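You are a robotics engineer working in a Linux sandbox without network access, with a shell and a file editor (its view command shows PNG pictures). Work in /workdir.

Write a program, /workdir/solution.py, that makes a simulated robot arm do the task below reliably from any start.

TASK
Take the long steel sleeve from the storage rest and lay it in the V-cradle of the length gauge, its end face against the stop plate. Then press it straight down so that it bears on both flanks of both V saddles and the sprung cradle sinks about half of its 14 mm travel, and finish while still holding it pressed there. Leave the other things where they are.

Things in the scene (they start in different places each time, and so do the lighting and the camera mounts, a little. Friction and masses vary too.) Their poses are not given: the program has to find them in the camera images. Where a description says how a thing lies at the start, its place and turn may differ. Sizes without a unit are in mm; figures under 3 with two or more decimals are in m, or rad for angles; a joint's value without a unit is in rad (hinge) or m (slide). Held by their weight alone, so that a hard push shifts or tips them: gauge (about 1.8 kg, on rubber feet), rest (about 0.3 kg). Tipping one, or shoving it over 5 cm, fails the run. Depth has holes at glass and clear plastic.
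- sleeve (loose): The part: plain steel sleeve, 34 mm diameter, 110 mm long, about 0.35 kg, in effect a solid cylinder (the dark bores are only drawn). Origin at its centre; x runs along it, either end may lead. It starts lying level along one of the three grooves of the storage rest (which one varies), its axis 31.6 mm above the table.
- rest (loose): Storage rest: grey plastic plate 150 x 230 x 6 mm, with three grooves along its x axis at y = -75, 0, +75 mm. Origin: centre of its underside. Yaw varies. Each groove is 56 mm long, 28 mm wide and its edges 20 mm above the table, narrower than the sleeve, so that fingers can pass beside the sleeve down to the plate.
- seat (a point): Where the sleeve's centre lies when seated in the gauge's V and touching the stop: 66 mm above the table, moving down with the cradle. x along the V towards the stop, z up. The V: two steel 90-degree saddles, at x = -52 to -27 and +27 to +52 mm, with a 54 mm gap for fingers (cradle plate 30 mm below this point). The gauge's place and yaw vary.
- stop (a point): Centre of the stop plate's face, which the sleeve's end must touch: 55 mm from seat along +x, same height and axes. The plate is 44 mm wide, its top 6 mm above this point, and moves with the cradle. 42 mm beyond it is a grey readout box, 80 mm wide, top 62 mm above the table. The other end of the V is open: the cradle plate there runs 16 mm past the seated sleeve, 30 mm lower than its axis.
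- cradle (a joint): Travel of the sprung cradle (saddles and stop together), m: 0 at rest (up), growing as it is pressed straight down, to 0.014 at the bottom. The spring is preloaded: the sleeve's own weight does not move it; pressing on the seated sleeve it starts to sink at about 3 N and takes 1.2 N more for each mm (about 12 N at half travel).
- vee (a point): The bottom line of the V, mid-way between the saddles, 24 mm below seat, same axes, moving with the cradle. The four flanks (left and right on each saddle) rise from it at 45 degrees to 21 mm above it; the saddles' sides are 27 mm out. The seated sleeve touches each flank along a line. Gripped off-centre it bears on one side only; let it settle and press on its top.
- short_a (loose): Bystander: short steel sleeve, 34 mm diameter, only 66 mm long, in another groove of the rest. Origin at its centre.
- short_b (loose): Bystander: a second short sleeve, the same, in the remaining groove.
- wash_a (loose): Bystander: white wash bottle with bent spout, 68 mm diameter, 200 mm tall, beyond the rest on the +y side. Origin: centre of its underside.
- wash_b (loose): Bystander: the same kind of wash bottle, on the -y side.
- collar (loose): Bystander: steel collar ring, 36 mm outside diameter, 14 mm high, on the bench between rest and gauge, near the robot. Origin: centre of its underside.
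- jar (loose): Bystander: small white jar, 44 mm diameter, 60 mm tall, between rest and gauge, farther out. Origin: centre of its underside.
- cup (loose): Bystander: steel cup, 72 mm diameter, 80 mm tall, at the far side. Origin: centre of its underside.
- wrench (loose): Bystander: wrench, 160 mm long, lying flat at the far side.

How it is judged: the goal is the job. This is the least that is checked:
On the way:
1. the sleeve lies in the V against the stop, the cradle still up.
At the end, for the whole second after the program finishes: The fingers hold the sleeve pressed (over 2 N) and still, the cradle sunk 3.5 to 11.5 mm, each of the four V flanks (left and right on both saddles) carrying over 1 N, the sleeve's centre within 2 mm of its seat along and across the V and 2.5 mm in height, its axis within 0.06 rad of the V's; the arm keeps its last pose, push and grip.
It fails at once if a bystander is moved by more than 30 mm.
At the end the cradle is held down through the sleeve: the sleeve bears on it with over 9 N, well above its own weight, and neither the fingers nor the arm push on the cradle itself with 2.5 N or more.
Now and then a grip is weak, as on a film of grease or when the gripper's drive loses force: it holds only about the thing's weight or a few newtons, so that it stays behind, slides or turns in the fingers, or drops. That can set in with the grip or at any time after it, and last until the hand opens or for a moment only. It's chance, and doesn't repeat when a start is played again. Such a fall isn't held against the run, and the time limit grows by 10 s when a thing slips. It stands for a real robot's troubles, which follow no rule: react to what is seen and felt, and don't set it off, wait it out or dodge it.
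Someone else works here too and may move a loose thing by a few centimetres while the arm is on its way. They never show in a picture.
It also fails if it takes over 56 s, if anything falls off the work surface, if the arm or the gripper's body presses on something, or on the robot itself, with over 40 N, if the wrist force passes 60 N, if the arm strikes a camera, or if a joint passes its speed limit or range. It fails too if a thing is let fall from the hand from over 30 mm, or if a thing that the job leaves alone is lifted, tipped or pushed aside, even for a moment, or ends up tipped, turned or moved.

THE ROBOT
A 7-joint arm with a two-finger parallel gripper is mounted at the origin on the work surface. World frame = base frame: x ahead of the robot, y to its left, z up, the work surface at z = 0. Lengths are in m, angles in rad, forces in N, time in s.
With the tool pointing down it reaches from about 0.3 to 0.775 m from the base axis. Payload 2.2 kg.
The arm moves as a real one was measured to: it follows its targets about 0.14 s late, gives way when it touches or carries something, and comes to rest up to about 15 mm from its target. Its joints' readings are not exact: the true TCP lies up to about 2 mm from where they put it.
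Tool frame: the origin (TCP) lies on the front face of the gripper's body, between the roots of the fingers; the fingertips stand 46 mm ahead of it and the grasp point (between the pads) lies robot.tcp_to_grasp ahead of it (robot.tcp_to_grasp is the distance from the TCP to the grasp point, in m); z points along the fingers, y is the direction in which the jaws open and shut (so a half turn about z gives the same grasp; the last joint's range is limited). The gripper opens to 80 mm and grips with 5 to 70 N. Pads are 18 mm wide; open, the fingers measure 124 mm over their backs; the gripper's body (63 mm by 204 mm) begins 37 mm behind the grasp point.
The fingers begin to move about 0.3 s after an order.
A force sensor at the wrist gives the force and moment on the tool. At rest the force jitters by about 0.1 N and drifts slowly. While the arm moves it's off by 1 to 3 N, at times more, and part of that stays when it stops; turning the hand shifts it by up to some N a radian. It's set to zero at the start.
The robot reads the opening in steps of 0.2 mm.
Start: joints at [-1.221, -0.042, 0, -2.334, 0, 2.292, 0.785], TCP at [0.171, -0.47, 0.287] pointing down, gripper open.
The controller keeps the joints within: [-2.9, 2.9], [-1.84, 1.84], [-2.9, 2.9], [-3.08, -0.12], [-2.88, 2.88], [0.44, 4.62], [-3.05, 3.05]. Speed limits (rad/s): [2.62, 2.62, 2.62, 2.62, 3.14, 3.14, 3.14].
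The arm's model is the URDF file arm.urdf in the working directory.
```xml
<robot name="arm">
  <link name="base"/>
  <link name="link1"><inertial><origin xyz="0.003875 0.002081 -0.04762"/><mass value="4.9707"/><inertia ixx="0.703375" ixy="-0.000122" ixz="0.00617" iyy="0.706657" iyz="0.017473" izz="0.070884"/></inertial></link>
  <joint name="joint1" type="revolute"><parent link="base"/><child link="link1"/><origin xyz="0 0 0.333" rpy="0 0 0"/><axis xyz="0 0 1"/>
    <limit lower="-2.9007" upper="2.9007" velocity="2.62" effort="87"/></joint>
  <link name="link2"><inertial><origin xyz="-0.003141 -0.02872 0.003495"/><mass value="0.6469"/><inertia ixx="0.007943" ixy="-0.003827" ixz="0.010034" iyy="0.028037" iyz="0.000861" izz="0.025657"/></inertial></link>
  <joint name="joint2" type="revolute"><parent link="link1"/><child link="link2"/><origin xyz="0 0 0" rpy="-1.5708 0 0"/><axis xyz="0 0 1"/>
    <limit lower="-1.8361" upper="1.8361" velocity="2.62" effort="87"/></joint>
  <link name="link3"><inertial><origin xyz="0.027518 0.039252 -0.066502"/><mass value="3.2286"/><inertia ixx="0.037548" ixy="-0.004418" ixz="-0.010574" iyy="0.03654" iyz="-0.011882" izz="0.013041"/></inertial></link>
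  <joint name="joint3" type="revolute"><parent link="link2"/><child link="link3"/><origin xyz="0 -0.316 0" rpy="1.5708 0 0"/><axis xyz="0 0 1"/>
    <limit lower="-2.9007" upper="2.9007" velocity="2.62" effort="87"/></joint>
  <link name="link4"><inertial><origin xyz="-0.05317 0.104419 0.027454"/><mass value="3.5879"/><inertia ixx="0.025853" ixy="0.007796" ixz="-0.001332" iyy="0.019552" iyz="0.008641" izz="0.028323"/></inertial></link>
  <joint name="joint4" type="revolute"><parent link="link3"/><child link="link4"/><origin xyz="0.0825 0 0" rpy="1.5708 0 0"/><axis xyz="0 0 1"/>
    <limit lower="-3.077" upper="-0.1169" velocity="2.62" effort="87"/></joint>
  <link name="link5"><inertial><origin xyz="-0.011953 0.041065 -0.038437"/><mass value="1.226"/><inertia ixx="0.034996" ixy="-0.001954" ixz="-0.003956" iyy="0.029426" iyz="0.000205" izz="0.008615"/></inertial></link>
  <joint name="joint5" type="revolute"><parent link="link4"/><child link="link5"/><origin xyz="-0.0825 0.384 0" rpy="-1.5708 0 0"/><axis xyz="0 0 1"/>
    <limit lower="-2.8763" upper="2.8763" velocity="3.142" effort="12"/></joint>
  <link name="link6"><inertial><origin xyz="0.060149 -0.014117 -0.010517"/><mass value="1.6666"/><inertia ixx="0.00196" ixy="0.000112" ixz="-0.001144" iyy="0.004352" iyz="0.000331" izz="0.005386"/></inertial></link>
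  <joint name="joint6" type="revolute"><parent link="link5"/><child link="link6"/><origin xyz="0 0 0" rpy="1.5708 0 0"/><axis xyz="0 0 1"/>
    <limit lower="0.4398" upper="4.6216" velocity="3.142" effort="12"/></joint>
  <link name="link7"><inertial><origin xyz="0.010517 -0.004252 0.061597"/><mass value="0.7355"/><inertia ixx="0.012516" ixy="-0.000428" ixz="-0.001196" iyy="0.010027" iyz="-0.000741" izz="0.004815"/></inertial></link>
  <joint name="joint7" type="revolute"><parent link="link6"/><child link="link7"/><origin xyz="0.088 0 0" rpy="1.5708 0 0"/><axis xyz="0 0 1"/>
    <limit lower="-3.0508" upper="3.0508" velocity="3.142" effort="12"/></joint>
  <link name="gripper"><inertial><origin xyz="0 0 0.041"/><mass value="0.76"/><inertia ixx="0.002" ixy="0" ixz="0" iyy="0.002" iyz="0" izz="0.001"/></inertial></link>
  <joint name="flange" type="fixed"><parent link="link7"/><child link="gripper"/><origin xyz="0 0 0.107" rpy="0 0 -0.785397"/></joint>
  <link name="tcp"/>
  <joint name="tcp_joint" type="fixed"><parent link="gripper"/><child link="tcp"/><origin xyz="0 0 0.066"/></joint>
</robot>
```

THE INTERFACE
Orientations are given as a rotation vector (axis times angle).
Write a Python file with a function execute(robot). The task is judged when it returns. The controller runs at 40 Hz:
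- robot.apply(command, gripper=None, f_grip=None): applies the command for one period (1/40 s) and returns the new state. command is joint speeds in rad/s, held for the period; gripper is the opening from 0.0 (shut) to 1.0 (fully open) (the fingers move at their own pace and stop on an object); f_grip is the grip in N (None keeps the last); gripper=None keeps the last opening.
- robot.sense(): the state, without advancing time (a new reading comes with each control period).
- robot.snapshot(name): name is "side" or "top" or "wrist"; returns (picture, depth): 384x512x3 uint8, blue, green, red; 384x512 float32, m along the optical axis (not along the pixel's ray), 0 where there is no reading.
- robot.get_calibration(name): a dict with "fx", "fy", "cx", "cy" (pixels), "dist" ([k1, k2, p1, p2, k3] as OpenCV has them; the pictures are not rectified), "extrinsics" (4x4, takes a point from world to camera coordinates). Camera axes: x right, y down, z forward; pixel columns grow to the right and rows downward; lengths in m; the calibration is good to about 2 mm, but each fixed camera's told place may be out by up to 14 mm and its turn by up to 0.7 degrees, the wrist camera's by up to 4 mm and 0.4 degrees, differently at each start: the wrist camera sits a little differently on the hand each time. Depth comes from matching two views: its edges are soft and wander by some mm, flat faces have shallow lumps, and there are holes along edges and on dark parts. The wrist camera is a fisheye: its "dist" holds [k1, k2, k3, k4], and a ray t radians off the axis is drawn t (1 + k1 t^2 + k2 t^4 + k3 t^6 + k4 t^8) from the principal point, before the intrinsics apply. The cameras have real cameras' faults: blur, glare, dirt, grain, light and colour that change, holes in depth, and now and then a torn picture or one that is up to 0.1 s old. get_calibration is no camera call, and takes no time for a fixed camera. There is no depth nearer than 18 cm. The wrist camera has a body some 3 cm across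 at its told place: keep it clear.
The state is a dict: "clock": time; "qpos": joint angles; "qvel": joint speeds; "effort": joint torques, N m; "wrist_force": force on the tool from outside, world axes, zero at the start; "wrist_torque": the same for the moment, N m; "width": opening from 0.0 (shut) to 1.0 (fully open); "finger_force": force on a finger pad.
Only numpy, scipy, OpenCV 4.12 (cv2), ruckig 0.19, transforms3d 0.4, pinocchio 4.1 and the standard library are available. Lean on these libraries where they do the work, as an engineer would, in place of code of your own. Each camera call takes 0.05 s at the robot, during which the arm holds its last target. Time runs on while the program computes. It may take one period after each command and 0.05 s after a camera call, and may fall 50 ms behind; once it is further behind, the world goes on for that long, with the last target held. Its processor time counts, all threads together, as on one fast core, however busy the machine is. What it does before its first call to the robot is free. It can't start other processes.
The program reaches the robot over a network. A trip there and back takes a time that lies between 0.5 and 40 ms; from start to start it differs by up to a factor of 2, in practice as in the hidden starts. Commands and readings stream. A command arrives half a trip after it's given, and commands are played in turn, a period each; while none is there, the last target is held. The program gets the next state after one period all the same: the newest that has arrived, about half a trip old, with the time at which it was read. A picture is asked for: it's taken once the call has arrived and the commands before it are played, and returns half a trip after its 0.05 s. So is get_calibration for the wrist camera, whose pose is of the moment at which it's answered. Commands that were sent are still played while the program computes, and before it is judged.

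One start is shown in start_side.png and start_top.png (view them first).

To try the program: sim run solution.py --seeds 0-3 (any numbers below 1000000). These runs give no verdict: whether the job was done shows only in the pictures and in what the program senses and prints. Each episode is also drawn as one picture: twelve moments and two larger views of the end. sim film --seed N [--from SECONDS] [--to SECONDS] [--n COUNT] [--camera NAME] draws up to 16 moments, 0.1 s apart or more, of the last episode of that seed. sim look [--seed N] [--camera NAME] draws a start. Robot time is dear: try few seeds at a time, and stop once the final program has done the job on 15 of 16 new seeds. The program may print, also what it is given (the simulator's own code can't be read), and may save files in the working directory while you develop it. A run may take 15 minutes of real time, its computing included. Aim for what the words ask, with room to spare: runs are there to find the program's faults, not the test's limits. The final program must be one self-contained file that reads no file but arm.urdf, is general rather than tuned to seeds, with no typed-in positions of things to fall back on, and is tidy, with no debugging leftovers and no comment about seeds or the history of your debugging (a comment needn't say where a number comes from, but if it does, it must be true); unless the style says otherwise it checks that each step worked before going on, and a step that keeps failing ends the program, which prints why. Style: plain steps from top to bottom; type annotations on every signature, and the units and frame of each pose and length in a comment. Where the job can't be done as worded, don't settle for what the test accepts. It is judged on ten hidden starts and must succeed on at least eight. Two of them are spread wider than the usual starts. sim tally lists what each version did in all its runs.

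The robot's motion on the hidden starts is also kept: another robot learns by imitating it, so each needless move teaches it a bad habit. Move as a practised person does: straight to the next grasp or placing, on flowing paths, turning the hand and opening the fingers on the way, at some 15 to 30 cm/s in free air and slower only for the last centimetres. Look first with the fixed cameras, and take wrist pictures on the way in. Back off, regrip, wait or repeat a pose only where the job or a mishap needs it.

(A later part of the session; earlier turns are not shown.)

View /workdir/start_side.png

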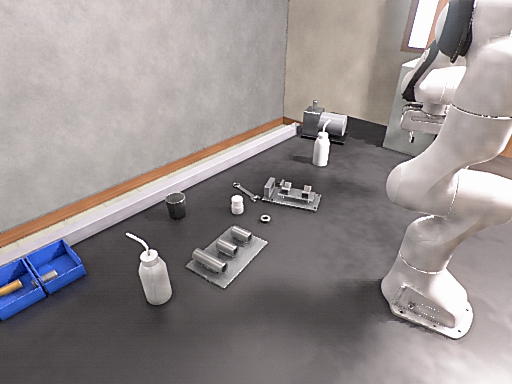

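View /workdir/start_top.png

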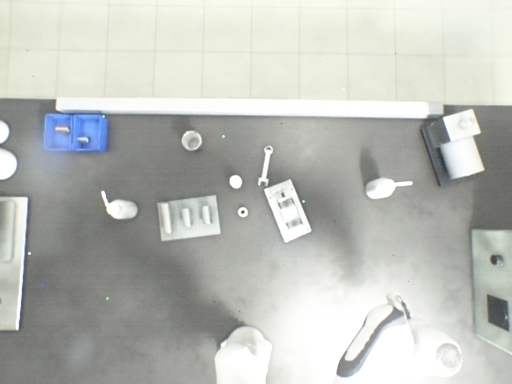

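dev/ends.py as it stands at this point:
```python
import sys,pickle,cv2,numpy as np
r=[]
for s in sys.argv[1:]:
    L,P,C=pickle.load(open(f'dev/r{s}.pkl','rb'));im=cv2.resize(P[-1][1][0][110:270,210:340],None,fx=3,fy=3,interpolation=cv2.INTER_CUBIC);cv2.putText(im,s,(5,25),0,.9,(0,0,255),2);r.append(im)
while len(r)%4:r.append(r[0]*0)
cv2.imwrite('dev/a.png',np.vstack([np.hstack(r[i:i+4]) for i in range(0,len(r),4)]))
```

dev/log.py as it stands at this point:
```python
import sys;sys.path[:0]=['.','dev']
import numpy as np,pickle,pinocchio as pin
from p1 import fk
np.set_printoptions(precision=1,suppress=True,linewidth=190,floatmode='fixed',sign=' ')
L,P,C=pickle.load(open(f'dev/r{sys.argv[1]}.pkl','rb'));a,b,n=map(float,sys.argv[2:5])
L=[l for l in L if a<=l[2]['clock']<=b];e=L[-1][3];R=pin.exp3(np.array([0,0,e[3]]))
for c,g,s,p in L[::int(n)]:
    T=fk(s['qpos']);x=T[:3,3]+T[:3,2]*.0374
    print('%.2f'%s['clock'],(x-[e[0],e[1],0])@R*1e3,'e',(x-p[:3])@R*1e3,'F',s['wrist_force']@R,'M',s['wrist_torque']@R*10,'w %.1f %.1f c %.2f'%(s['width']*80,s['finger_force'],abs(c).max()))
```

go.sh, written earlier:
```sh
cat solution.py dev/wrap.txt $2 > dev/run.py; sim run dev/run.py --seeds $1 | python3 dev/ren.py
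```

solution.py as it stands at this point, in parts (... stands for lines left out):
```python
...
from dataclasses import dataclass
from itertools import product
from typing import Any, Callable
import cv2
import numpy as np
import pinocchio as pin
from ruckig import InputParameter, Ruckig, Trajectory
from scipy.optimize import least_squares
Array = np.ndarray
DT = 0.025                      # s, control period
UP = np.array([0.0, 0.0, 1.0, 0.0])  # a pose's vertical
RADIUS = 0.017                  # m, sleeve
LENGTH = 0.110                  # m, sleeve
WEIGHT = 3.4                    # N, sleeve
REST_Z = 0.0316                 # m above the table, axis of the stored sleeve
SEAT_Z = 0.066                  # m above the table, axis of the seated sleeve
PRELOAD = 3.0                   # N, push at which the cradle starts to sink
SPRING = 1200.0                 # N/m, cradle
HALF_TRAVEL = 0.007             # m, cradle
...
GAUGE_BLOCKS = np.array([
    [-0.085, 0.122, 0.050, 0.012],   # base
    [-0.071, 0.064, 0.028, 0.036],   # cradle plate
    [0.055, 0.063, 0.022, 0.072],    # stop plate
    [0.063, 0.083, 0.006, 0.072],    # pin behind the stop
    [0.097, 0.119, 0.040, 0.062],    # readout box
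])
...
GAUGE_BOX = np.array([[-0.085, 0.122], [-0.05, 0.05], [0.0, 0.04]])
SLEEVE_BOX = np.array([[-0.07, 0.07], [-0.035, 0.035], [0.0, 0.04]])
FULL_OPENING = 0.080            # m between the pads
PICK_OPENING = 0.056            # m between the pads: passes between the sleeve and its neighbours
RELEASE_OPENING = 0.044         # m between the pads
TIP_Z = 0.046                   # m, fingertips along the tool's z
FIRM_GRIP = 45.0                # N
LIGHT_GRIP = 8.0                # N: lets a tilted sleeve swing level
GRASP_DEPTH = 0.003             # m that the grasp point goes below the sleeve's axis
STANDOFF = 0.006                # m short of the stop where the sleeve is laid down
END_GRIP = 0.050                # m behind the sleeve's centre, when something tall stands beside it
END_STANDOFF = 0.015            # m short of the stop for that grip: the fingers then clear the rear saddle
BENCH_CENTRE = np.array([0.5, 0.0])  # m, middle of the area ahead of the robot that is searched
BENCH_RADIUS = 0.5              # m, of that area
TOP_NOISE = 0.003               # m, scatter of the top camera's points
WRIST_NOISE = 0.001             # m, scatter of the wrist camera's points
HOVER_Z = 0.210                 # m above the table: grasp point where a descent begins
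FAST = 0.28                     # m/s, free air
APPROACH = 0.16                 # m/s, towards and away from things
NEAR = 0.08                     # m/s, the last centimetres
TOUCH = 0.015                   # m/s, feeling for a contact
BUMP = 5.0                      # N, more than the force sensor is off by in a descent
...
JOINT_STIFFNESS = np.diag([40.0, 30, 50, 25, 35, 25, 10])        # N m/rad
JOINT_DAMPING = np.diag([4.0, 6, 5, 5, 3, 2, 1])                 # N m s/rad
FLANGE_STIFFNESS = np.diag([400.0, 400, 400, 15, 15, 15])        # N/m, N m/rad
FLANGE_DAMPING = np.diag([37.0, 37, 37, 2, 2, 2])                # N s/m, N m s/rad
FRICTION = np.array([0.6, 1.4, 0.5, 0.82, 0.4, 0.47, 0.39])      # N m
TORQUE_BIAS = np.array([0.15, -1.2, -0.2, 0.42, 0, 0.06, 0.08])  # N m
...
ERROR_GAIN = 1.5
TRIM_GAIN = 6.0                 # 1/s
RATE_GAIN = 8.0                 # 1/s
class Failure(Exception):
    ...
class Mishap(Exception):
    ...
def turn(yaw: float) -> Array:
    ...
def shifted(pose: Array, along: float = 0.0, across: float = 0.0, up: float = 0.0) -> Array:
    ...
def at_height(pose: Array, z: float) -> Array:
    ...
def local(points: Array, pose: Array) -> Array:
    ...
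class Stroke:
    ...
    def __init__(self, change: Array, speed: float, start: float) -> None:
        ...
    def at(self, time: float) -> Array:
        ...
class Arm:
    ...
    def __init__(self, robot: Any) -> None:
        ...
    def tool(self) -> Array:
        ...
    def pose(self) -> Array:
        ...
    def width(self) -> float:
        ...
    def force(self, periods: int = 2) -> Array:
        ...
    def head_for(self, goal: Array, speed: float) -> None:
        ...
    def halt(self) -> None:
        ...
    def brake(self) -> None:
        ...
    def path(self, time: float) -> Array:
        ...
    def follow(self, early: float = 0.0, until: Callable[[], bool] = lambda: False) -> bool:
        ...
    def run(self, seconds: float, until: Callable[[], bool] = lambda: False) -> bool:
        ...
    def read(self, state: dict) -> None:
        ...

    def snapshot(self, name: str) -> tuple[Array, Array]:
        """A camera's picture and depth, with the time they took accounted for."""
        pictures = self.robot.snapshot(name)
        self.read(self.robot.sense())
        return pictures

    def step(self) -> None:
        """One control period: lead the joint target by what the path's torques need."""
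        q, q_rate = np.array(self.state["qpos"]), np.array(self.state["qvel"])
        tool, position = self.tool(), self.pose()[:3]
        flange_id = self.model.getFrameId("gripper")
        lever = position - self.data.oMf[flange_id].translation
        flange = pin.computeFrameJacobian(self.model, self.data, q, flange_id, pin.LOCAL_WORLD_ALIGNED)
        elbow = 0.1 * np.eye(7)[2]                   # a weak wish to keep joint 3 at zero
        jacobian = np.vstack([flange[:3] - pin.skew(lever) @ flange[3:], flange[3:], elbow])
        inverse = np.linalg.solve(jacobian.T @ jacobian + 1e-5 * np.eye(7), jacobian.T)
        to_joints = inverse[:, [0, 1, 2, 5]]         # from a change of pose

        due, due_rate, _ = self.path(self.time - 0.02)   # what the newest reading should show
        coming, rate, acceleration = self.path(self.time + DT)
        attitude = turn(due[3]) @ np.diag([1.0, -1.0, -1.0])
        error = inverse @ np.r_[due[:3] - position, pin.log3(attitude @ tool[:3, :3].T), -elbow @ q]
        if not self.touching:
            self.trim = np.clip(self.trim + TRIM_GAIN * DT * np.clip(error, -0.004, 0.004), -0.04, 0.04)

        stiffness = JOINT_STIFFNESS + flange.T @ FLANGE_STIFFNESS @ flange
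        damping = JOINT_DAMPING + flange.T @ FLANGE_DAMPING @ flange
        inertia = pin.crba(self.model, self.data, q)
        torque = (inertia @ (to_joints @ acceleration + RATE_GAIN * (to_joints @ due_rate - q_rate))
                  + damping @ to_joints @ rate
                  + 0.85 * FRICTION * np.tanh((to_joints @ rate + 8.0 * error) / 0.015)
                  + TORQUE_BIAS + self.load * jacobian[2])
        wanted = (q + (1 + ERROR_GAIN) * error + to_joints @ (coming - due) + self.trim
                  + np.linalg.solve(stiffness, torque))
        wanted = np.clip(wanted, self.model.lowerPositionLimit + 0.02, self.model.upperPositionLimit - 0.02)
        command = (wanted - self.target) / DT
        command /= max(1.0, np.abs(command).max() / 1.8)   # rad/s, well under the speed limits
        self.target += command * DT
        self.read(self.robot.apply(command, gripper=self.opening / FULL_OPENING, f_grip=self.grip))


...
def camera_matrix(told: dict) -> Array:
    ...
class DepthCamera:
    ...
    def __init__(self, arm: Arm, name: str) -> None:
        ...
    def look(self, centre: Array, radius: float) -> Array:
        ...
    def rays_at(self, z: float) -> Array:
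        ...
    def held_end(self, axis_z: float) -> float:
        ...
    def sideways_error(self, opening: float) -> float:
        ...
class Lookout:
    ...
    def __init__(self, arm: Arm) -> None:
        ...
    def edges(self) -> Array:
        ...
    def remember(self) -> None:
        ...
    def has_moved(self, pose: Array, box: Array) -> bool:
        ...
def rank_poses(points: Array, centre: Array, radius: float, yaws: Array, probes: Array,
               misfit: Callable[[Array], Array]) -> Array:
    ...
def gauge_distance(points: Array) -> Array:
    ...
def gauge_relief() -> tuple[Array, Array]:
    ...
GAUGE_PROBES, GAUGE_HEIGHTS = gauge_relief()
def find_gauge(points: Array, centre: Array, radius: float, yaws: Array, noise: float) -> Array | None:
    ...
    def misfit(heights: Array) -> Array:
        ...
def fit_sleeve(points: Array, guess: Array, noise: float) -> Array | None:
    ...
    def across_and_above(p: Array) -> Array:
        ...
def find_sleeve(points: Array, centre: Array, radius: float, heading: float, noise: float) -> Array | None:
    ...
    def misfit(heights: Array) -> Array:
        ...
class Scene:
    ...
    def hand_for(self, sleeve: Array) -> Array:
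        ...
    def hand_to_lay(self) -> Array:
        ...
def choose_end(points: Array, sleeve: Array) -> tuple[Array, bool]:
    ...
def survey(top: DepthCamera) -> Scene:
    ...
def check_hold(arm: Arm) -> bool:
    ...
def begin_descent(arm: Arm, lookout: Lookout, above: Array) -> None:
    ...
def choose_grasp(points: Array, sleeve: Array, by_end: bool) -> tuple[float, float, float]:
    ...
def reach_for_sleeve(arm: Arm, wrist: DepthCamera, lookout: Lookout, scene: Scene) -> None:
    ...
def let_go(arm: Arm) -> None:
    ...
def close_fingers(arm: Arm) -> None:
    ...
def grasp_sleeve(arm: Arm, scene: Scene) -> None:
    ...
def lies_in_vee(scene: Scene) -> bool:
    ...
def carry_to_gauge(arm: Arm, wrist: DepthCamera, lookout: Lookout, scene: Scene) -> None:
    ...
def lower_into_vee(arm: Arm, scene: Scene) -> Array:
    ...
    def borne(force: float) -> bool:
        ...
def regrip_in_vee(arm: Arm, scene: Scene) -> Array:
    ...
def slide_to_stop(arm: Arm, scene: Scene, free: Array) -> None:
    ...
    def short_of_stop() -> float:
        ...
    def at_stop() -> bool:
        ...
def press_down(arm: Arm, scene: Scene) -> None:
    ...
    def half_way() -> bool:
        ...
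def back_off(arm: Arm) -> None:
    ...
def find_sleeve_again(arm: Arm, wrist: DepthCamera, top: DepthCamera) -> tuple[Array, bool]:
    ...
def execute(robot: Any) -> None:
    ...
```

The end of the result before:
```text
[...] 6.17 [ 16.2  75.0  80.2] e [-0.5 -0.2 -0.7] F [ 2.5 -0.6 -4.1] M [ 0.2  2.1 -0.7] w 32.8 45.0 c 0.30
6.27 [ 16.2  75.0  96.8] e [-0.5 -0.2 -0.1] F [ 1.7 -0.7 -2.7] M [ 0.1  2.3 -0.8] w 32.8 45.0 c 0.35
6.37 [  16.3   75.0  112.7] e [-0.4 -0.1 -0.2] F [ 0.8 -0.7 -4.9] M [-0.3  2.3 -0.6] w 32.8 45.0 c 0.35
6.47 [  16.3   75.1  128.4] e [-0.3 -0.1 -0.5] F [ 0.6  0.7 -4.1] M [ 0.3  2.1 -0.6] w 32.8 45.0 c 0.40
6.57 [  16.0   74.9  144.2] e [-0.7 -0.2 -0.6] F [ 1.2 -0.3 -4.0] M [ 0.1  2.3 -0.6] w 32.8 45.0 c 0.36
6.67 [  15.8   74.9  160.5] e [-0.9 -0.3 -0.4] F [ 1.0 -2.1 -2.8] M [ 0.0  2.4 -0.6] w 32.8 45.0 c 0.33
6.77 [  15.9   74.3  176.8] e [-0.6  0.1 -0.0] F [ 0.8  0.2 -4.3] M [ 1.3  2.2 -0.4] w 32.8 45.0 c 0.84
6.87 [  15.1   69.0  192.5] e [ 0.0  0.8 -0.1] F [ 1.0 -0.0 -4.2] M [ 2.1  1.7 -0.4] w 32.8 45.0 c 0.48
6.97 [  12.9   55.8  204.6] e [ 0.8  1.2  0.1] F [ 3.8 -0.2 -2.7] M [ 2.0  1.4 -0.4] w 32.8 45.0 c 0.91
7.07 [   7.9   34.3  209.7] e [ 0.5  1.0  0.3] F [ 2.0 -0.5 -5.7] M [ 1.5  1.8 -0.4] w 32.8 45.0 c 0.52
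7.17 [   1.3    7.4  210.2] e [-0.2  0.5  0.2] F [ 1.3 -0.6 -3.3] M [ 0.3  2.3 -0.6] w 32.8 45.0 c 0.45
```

View /workdir/pics/film_46_22.png

```bash
cd /workdir; python3 dev/ends.py 22 19 25; python3 dev/log.py 22 10.6 14.4 3
cat > dev/h_tilt.txt <<'E'
_st=Arm.step; _turn=turn; _T=[0.0]; _gs=grasp_sleeve
import inspect,textwrap
exec(textwrap.dedent(open('solution.py').read().split('    def step(self)')[1].split('\n\n\n')[0].join(['    def step(self)',''])).replace('turn(due[3]) @','turn(due[3]) @ pin.exp3(np.array([0,_T[0],0.])) @'))
def _s(self):
    if self.load>0 and self.pose()[2]>.06: _T.append(1)
    _T[0]+=np.clip((-0.3 if len(_T)==1 and self.pose()[2]<.17 else 0)-_T[0],-.008,.008); step(self)
Arm.step=_s
E
sh dev/go.sh 27 dev/h_tilt.txt;  python3 dev/log.py 27 8 14 4
```

View /workdir/dev/a.png

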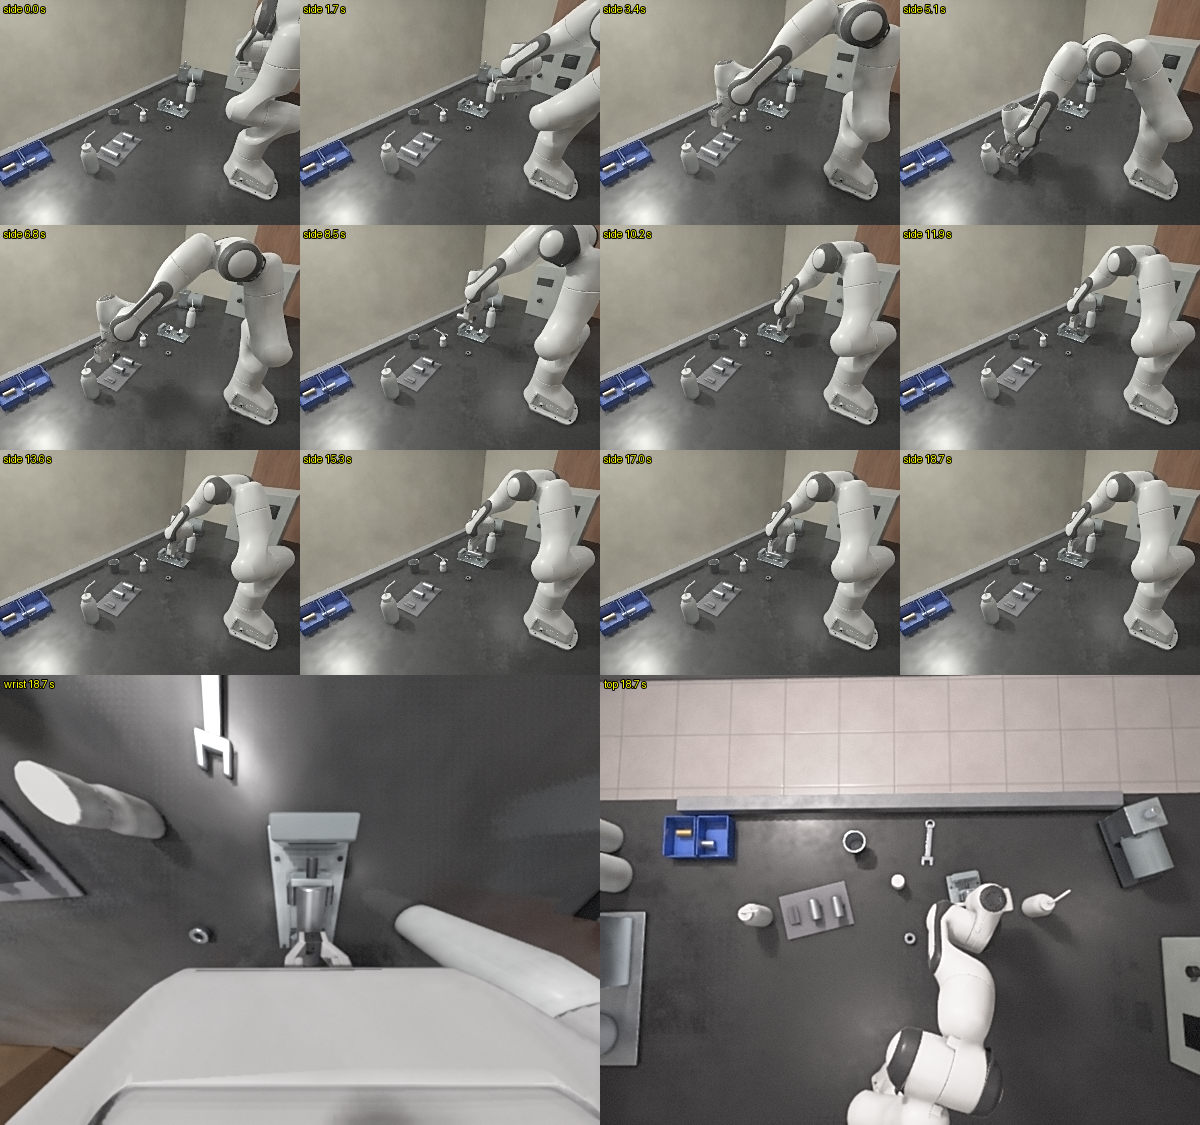

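```text
10.62 [-70.8  -1.4  66.5] e [-0.0 -0.1  0.6] F [ 1.0 -0.7 -3.3] M [ 0.6  1.7 -0.3] w 32.8 45.0 c 0.05
10.69 [-70.9  -1.3  65.3] e [-0.1 -0.0  0.6] F [ 1.3 -0.3 -3.1] M [ 0.6  1.6 -0.4] w 32.8 45.0 c 0.06
10.77 [-70.7  -1.1  64.8] e [ 0.1  0.2 -0.2] F [ 0.7  0.2 -1.2] M [ 1.8  2.6 -1.4] w 32.8 45.0 c 0.08
10.84 [-70.5  -1.3  65.0] e [ 0.4  0.0  0.0] F [ 0.9  0.6 -1.1] M [ 3.0  1.7 -0.8] w 32.8 45.0 c 0.03
10.92 [-70.5  -1.3  65.0] e [ 0.4  0.0  0.0] F [ 1.2  0.6 -1.3] M [ 2.9  1.8 -0.9] w 32.8 45.0 c 0.01
10.99 [-70.5  -1.3  65.0] e [ 0.4  0.0  0.0] F [ 1.0  0.5 -1.3] M [ 2.7  1.6 -0.9] w 32.8 45.0 c 0.01
11.07 [-70.4  -1.4  65.1] e [ 0.4 -0.0  0.1] F [ 1.5  0.6 -0.8] M [ 2.7  0.7 -0.7] w 35.1 0.5 c 0.02
11.14 [-70.0  -1.6  65.4] e [ 0.8 -0.3  0.4] F [ 2.0 -0.7  0.2] M [-0.0  0.2 -0.5] w 41.0 0.0 c 0.24
11.22 [-70.0  -1.7  65.6] e [ 0.9 -0.3  0.2] F [ 1.4 -0.8 -0.1] M [-0.2  0.2 -0.6] w 43.5 0.0 c 0.47
11.29 [-70.0  -1.7  67.4] e [ 0.8 -0.3 -0.6] F [ 1.4 -0.7 -0.9] M [-0.1  0.2 -0.7] w 43.9 0.0 c 0.17
11.37 [-69.7  -1.9  72.0] e [ 1.1 -0.5 -1.0] F [ 1.6 -0.1  0.2] M [-0.3  0.1 -0.7] w 43.9 0.0 c 0.13
11.44 [-69.5  -2.0  77.7] e [ 0.9 -0.6 -0.7] F [ 1.9 -1.2 -0.9] M [-0.1  0.5 -0.5] w 43.9 0.0 c 1.12
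11.52 [-68.0  -1.7  81.9] e [-0.3 -0.3 -0.1] F [ 0.5 -0.6 -0.1] M [-0.1  1.2 -0.9] w 43.9 0.0 c 1.22
11.59 [-62.5  -1.0  83.7] e [-1.4  0.3  0.7] F [ 0.8 -0.4 -1.1] M [ 0.0  1.3 -0.7] w 43.9 0.0 c 0.59
11.67 [-52.6  -0.5  84.4] e [-1.7  0.8  1.4] F [ 1.4 -0.8  0.3] M [ 0.1  0.7 -0.5] w 43.9 0.0 c 0.48
11.74 [-40.6  -0.3  84.5] e [-1.2  1.0  1.5] F [ 2.6 -0.3  0.0] M [ 0.1  0.0 -0.7] w 43.9 0.0 c 0.27
11.82 [-29.0  -0.4  83.9] e [-0.5  0.9  0.9] F [ 3.7 -1.6  0.4] M [-0.0 -0.6 -0.7] w 43.9 0.0 c 0.09
11.89 [-20.2  -0.8  82.8] e [ 0.3  0.5  0.2] F [ 3.3 -1.6  1.9] M [-0.0 -1.3 -0.4] w 43.9 0.0 c 0.24
11.97 [-16.0  -1.2  79.7] e [ 0.7  0.1 -0.2] F [ 2.8 -1.0  1.2] M [-0.0 -0.8 -0.4] w 43.9 0.0 c 0.23
12.04 [-15.4  -1.3  74.5] e [ 0.4  0.0 -0.2] F [ 2.2 -0.7  0.2] M [-0.3 -0.1 -0.7] w 43.9 0.0 c 0.25
12.12 [-15.6  -1.2  68.9] e [ 0.2  0.1  0.0] F [ 1.7 -0.7 -0.1] M [ 0.1 -0.2 -0.7] w 43.9 0.0 c 0.08
12.19 [-15.8  -1.1  64.6] e [ 0.0  0.2  0.1] F [ 1.5 -0.4 -0.3] M [ 0.1  0.2 -0.6] w 43.9 0.0 c 0.03
12.27 [-16.0  -0.9  62.9] e [-0.2  0.4 -0.2] F [ 1.4 -0.9 -0.8] M [ 0.3  0.5 -0.7] w 43.9 0.0 c 0.29
12.34 [-16.0  -0.9  62.9] e [-0.2  0.4 -0.1] F [ 1.6 -0.8 -0.2] M [-0.2 -0.1 -0.6] w 41.8 0.0 c 0.02
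12.42 [-15.9  -0.9  62.9] e [-0.1  0.4 -0.1] F [-0.2  8.1  3.1] M [21.6  0.6 -2.0] w 35.6 5.3 c 0.00
12.49 [-15.4   0.1  62.9] e [ 0.4  1.4 -0.1] F [ 2.4 -0.7 -3.0] M [ 0.3 -2.6 -0.5] w 33.0 45.0 c 0.12
12.57 [-15.5   0.1  62.8] e [ 0.1  1.4 -0.2] F [ 0.7  1.4  0.0] M [ 4.8  1.5 -0.6] w 33.0 45.0 c 0.31
12.64 [-15.4   0.1  62.8] e [-0.7  1.4 -0.2] F [-0.0  1.7  0.7] M [ 5.3  3.2 -0.4] w 33.0 45.0 c 0.14
12.72 [-14.8   0.1  62.8] e [-1.3  1.4 -0.2] F [ 0.1  1.3  0.6] M [ 4.5  2.6 -0.1] w 33.0 45.0 c 0.05
12.79 [-13.7   0.1  62.8] e [-1.2  1.4 -0.2] F [ 0.2  1.1  0.3] M [ 4.4  2.4 -0.1] w 33.0 45.0 c 0.02
12.87 [-12.2   0.1  62.8] e [-0.9  1.4 -0.2] F [-0.2  1.7  0.3] M [ 4.7  2.7 -0.3] w 33.0 45.0 c 0.04
12.94 [-10.9   0.1  62.8] e [-0.7  1.4 -0.2] F [ 0.4  1.0  0.4] M [ 4.4  2.6  0.1] w 33.0 45.0 c 0.05
13.02 [-9.9  0.1 62.8] e [-0.9  1.4 -0.2] F [ 0.1  1.3  0.3] M [ 4.6  2.6 -0.2] w 33.0 45.0 c 0.06
13.09 [-8.9  0.1 62.8] e [-0.9  1.4 -0.2] F [-0.1  1.5  0.2] M [ 4.7  2.6 -0.2] w 33.0 45.0 c 0.05
13.17 [-7.7  0.1 62.8] e [-0.9  1.4 -0.2] F [ 0.4  1.4 -0.2] M [ 4.2  2.3 -0.1] w 33.0 45.0 c 0.06
13.24 [-6.6  0.1 62.8] e [-0.9  1.4 -0.2] F [ 0.3  0.7  0.2] M [ 4.4  2.7  0.0] w 33.0 45.0 c 0.05
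13.32 [-5.4  0.1 62.8] e [-0.9  1.4 -0.2] F [ 0.2  1.6  0.9] M [ 4.6  2.6 -0.2] w 33.0 45.0 c 0.05
13.39 [-4.3  0.1 62.8] e [-0.9  1.4 -0.2] F [ 0.1  1.9  0.2] M [ 4.6  2.6 -0.1] w 33.0 45.0 c 0.05
13.47 [-3.2  0.1 62.8] e [-0.9  1.4 -0.2] F [ 0.2  1.2 -0.2] M [ 4.5  2.5 -0.2] w 33.0 45.0 c 0.05
13.54 [-2.1  0.1 62.8] e [-0.9  1.4 -0.2] F [ 0.0  1.3  0.2] M [ 4.4  2.5 -0.2] w 33.0 45.0 c 0.05
13.62 [-0.9  0.1 62.8] e [-0.9  1.4 -0.2] F [ 0.3  1.5  0.4] M [ 4.4  2.7 -0.3] w 33.0 45.0 c 0.05
13.69 [  0.2   0.1  62.8] e [-0.9  1.4 -0.2] F [-1.7  1.5  2.0] M [ 3.4  7.3 -0.1] w 33.0 45.0 c 0.06
13.77 [  0.2   0.1  62.9] e [-2.0  1.4 -0.1] F [-2.2  1.9  0.4] M [ 4.2  7.5  0.1] w 33.0 45.0 c 0.21
13.84 [  0.3   0.1  62.8] e [-3.0  1.4 -0.2] F [-4.7  2.2  2.3] M [  5.1  12.1   0.3] w 33.0 45.0 c 0.17
13.92 [  0.3   0.1  62.9] e [-0.0  0.0  0.0] F [-4.0  1.8  1.6] M [  4.7  10.7   0.4] w 33.0 45.0 c 1.75
13.99 [  0.1   0.1  62.7] e [-0.2  0.1 -0.1] F [-0.8  0.8  2.6] M [ 3.2  5.1  0.5] w 33.0 45.0 c 0.10
14.07 [  0.1   0.1  62.7] e [-0.2  0.1 -0.1] F [-1.2  0.8  2.4] M [ 3.0  4.6  0.6] w 33.0 45.0 c 0.14
14.14 [  0.1   0.1  62.7] e [-0.2  0.1 -0.1] F [-0.8  0.8  2.6] M [ 3.0  4.6  0.3] w 33.0 45.0 c 0.01
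14.22 [  0.2   0.1  62.8] e [-0.1  0.0 -0.1] F [ 0.5 -0.4  0.2] M [ 0.4  0.5 -0.6] w 35.3 0.0 c 0.01
14.29 [ 0.4 -0.1 62.9] e [ 0.1 -0.1  0.0] F [ 1.4 -0.7 -0.0] M [-0.1 -0.2 -0.5] w 41.2 0.0 c 0.52
14.37 [ 0.7 -0.2 63.5] e [ 0.5 -0.2 -0.3] F [ 1.2 -0.6 -1.4] M [ 0.5  0.3 -0.6] w 43.5 0.0 c 0.51
seed 27: ran (23.55 s, 0.14 s of it while the program computed)
  peaks (forces smoothed over 0.04 s; joint_speed as a share of its limit): {'wrist_N': 11.49, 'joint_speed': 0.38}; upsets: ['gauge was moved 32 mm at 8.4 s']
  printed:
    DBG Scene(sleeve=array([ 0.5812,  0.4071,  0.0313, -0.2139]), by_end=True, gauge=array([ 0.559 , -0.1399,  0.066 , -0.1942]), camera_error=0.001922035722478864, grip_behind=0.05, grip_below=0.003) 0.056 0.184
    DBG match 4.85 0.63 0.63 [0 0] 0.089
    DBG [ 0.5239 -0.1282  0.066  -0.1934] 0.05 0.184
    DBG match 10.00 0.64 0.43 [0 2] 0.099
    The gauge was moved: looking again.
    DBG [ 0.5202 -0.1352  0.066  -0.2227] 0.05 0.184
    DBG match 11.97 0.76 0.76 [0 0] 0.098
    DBG down 12.97 True [0.112  0.0428 0.9277] [-0.7578 -0.2702  1.7485]
    DBG stop 16.43 False [ 7.5554  0.1247 -0.3167] [-0.9683  1.1975  3.1138]
    The fingers slid on the sleeve: gripping again.
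    DBG stop 18.73 True [13.0143  0.109   0.4305] [-6.2377  1.1823  5.5816]
    DBG press 0.9 [-1.6341  0.2514 11.5674] 5.7
    Holding the sleeve with 11.6 N, the cradle 7.3 mm down.
seed 27 drawn, picture: /workdir/pics/film_49_27.png
1 run
8.00 [-20.4 317.4 209.1] e [-1.0  0.2 -0.9] F [-0.6  2.6 -3.8] M [ 1.0  2.5  0.2] w 32.8 45.0 c 0.50
8.10 [-13.9 290.4 209.4] e [-1.1  0.4 -0.6] F [-1.2  4.8 -4.0] M [ 0.9  2.7  0.1] w 32.8 45.0 c 0.50
8.20 [ -7.3 263.1 209.6] e [-0.9  0.4 -0.4] F [ 0.0  3.7 -3.7] M [ 1.0  2.6  0.0] w 32.8 45.0 c 0.51
8.30 [ -0.6 235.8 209.7] e [-0.8  0.3 -0.3] F [ 1.8  1.9 -4.8] M [ 0.8  2.5  0.2] w 32.8 45.0 c 0.52
8.40 [   6.0  208.5  209.8] e [-0.6  0.3 -0.2] F [-1.1  3.0 -4.5] M [ 0.8  2.2  0.1] w 32.8 45.0 c 0.53
8.50 [  12.6  181.3  209.9] e [-0.5  0.3 -0.1] F [-0.2  2.4 -3.8] M [ 0.8  2.5  0.4] w 32.8 45.0 c 0.53
8.60 [  19.2  154.1  209.9] e [-0.4  0.2 -0.1] F [-0.2  2.8 -5.3] M [ 0.7  2.6  0.1] w 32.8 45.0 c 0.42
8.70 [  25.2  128.7  209.9] e [-0.4 -0.2 -0.1] F [ 0.4 -0.4 -2.7] M [-0.6  1.6 -0.1] w 32.8 45.0 c 0.52
8.80 [  29.2  109.3  210.1] e [-0.8 -1.1  0.1] F [ 0.4  1.4 -3.9] M [-1.4  2.5 -0.1] w 32.8 45.0 c 0.30
8.90 [  32.1   98.4  208.8] e [-0.5 -1.2  0.6] F [-0.5  0.9 -3.3] M [-1.2  1.8 -0.1] w 32.8 45.0 c 0.57
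9.05 [  33.7   95.7  195.4] e [ 0.2 -0.2  1.8] F [-1.2  2.8 -3.7] M [ 1.0  2.9  0.1] w 32.8 45.0 c 0.54
9.20 [  33.5   95.8  171.0] e [ 0.1  0.1  1.0] F [ 0.1  3.1 -4.9] M [ 0.8  2.3 -0.0] w 32.8 45.0 c 0.46
9.30 [  31.8   94.0  153.7] e [ 0.0  0.8 -0.3] F [-1.1  4.6 -4.5] M [ 2.5  1.9  0.2] w 32.8 45.0 c 0.52
9.40 [  27.1   86.5  137.5] e [ 0.8  1.5 -0.5] F [-0.9  4.0 -3.9] M [ 2.1  1.6  0.1] w 32.8 45.0 c 0.57
9.50 [  18.9   73.5  121.9] e [ 0.8  1.1 -0.1] F [-2.1  2.7 -4.3] M [ 1.0  2.2  0.0] w 32.8 45.0 c 0.41
9.60 [   9.3   59.2  107.6] e [-0.0  0.2  0.2] F [-1.7  1.3 -7.1] M [ 0.6  3.0  0.1] w 32.8 45.0 c 0.34
9.70 [  0.5  45.7  98.2] e [-0.1  0.1 -0.2] F [-0.9  3.5 -7.0] M [ 5.3  2.6  2.0] w 32.8 45.0 c 0.30
9.80 [-5.4 38.0 96.2] e [ 2.8  5.8  0.2] F [ 0.9 11.8 -3.1] M [23.9 -4.2  9.7] w 32.8 45.1 c 0.41
9.90 [-13.4  28.6  96.8] e [ 3.3  9.3  0.8] F [ 0.3  9.0 -0.4] M [16.7 -2.5  6.0] w 32.8 45.1 c 0.20
10.05 [-23.6   4.3  99.3] e [ 1.1 -2.8  3.3] F [-1.4  0.1 -2.0] M [-4.4  3.5 -1.0] w 32.8 45.0 c 0.73
10.15 [-27.0   0.5  97.7] e [-1.6 -6.4  0.3] F [-3.2 -0.8 -4.4] M [-7.5  4.6 -2.4] w 32.8 45.0 c 0.71
10.25 [-24.4   7.1 102.5] e [-0.2 -4.8 -1.0] F [-1.1 -0.6 -2.9] M [-5.9  1.3 -2.4] w 32.8 45.0 c 0.54
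10.35 [-22.0  19.0 114.2] e [-0.2 -2.9 -1.5] F [-0.1  2.5 -6.5] M [-0.4  3.0  0.1] w 32.8 45.0 c 0.53
10.45 [-19.1  35.2 132.1] e [-0.8 -1.5 -1.6] F [-2.1  2.9 -4.8] M [ 0.7  3.0  0.1] w 32.8 45.0 c 0.63
10.55 [-15.3  52.7 154.4] e [-1.1 -1.3 -0.4] F [ 0.1  2.9 -3.7] M [ 0.8  2.5  0.1] w 32.8 45.0 c 0.56
10.65 [-11.4  70.0 176.4] e [-1.2 -1.2  0.8] F [ 0.3  2.0 -2.9] M [ 1.6  2.6  0.3] w 32.8 45.0 c 0.34
10.75 [ -7.6  84.7 193.9] e [-0.8 -0.6  1.2] F [-1.1  3.9 -2.0] M [ 1.9  2.2  0.2] w 32.8 45.0 c 0.21
10.85 [ -4.7  94.4 204.2] e [-0.1 -0.1  0.6] F [-0.3  3.0 -1.5] M [ 2.2  2.1  0.2] w 32.8 45.0 c 0.53
10.95 [ -3.6  98.6 204.9] e [ 0.0 -0.1  0.7] F [-1.4  3.5 -1.5] M [ 1.6  1.2  0.2] w 32.8 45.0 c 0.51
11.15 [ -3.3  99.1 179.8] e [ 0.1 -0.3  1.8] F [-1.7  2.1 -2.5] M [ 1.4  2.3  0.0] w 32.8 45.0 c 0.79
11.25 [ -4.1  98.8 162.3] e [-0.4  0.3  0.3] F [-1.6  4.4 -3.0] M [ 1.9  2.4  0.3] w 32.8 45.0 c 0.42
11.35 [ -5.5  94.5 145.3] e [-0.4  1.9 -0.7] F [-0.3  4.4 -3.7] M [ 3.4  2.1  0.1] w 32.8 45.0 c 0.50
11.45 [ -8.0  82.0 129.4] e [ 0.2  2.1 -0.6] F [-1.2  4.4 -4.7] M [ 2.1  2.0  0.2] w 32.8 45.0 c 0.48
11.55 [-11.9  65.2 114.2] e [ 0.0  0.7 -0.0] F [-2.4  1.5 -4.9] M [ 0.7  2.6  0.1] w 32.8 45.0 c 0.28
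11.65 [-15.9  48.8 101.8] e [-0.1 -0.1 -0.1] F [-1.7  0.5 -4.7] M [ 0.4  3.0  0.2] w 32.8 45.0 c 0.32
11.75 [-19.1  34.9  96.1] e [ 0.4  1.5 -0.5] F [-2.0  8.8 -1.0] M [ 16.7   0.8   6.9] w 32.8 45.1 c 0.50
11.85 [-20.2  23.7  97.9] e [ 3.1  5.6  1.9] F [-0.3  7.3  1.7] M [ 8.8 -3.9  2.9] w 32.8 45.0 c 0.30
12.00 [-26.6   0.3  97.4] e [ 0.5 -2.1  1.4] F [-0.7  5.8 -4.7] M [ 8.6  3.4  4.1] w 32.8 45.0 c 1.18
12.10 [-29.2  -2.8  95.1] e [-1.5 -2.8  0.1] F [-1.5  3.0 -0.9] M [ 3.7  1.1  1.7] w 32.8 45.0 c 0.56
12.20 [-27.8   0.3  91.5] e [-0.1  0.3  1.8] F [-2.3  2.5  1.6] M [ 0.6  1.5 -0.3] w 32.8 45.0 c 0.27
12.30 [-27.3   0.3  84.6] e [ 0.4  0.3  2.9] F [-2.5  2.9  2.6] M [ 1.6  0.8  0.4] w 32.8 45.0 c 0.29
12.40 [-27.3   0.2  77.2] e [ 0.4  0.2  3.1] F [-1.9  2.6  1.6] M [ 1.3  0.9  0.2] w 32.8 45.0 c 0.22
12.50 [-27.2   0.1  72.3] e [ 0.5  0.2  2.0] F [-2.7  2.6  1.9] M [ 1.3  0.8  0.0] w 32.8 45.0 c 0.32
12.60 [-27.1   0.1  70.3] e [ 0.6  0.1  1.5] F [-2.5  3.0  1.1] M [ 1.3  0.6  0.2] w 32.8 45.0 c 0.10
12.70 [-27.3   0.1  68.9] e [ 0.4  0.1  1.5] F [-2.5  2.7  1.5] M [ 1.2  0.7  0.3] w 32.8 45.0 c 0.08
12.80 [-27.5   0.1  67.2] e [ 0.2  0.1  1.3] F [-2.8  2.7  2.0] M [ 1.2  0.5  0.3] w 32.8 45.0 c 0.06
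12.90 [-27.6   0.1  65.3] e [ 0.1  0.1  0.9] F [-2.6  2.7  1.9] M [ 1.1  0.5  0.4] w 32.8 45.0 c 0.05
13.00 [-27.5  -0.1  63.6] e [ 0.1 -0.1 -0.3] F [-3.3  2.2  3.3] M [ 0.5  1.1  1.0] w 32.8 45.0 c 1.37
13.10 [-27.3  -0.2  63.7] e [ 0.3 -0.2 -0.2] F [-3.0  2.3  3.2] M [ 0.8  1.3  1.2] w 32.8 45.0 c 0.09
13.20 [-27.2  -0.2  63.9] e [ 0.4 -0.2 -0.1] F [-2.5  2.2  2.7] M [ 0.7  1.0  0.9] w 32.8 45.0 c 0.02
13.30 [-27.3  -0.2  63.8] e [ 0.3 -0.2 -0.1] F [ 0.2  1.9 -0.2] M [-0.8 -1.3  0.3] w 33.6 3.1 c 0.02
13.40 [-27.9  -0.2  63.6] e [-0.3 -0.2 -0.3] F [-1.1  2.0 -0.1] M [ 0.7  0.8  0.1] w 41.0 0.0 c 0.18
13.50 [-28.1  -0.2  63.6] e [-0.5 -0.2 -1.3] F [-1.1  2.5 -0.3] M [ 0.9  0.9 -0.1] w 43.6 0.0 c 0.70
13.60 [-28.0  -0.2  66.5] e [-0.4 -0.2 -3.7] F [-0.8  1.6 -0.6] M [ 0.9  0.9  0.1] w 43.9 0.0 c 0.19
13.70 [-27.3  -0.2  73.9] e [ 0.2 -0.2 -3.8] F [-0.7  3.7  0.4] M [ 1.0  0.4 -0.0] w 43.9 0.0 c 0.45
13.80 [-25.6  -0.3  79.9] e [-1.1 -0.3 -2.5] F [-1.1  2.3  1.0] M [ 0.9  1.7  0.1] w 43.9 0.0 c 1.70
13.90 [-17.0  -0.6  82.1] e [-2.3 -0.6 -0.9] F [-2.1  1.9 -0.6] M [ 1.0  1.9  0.1] w 43.9 0.0 c 0.62
14.00 [-2.0 -1.1 82.6] e [-2.0 -1.1 -0.4] F [-1.0  2.7  0.7] M [ 0.8  0.9  0.2] w 43.9 0.0 c 0.35
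```

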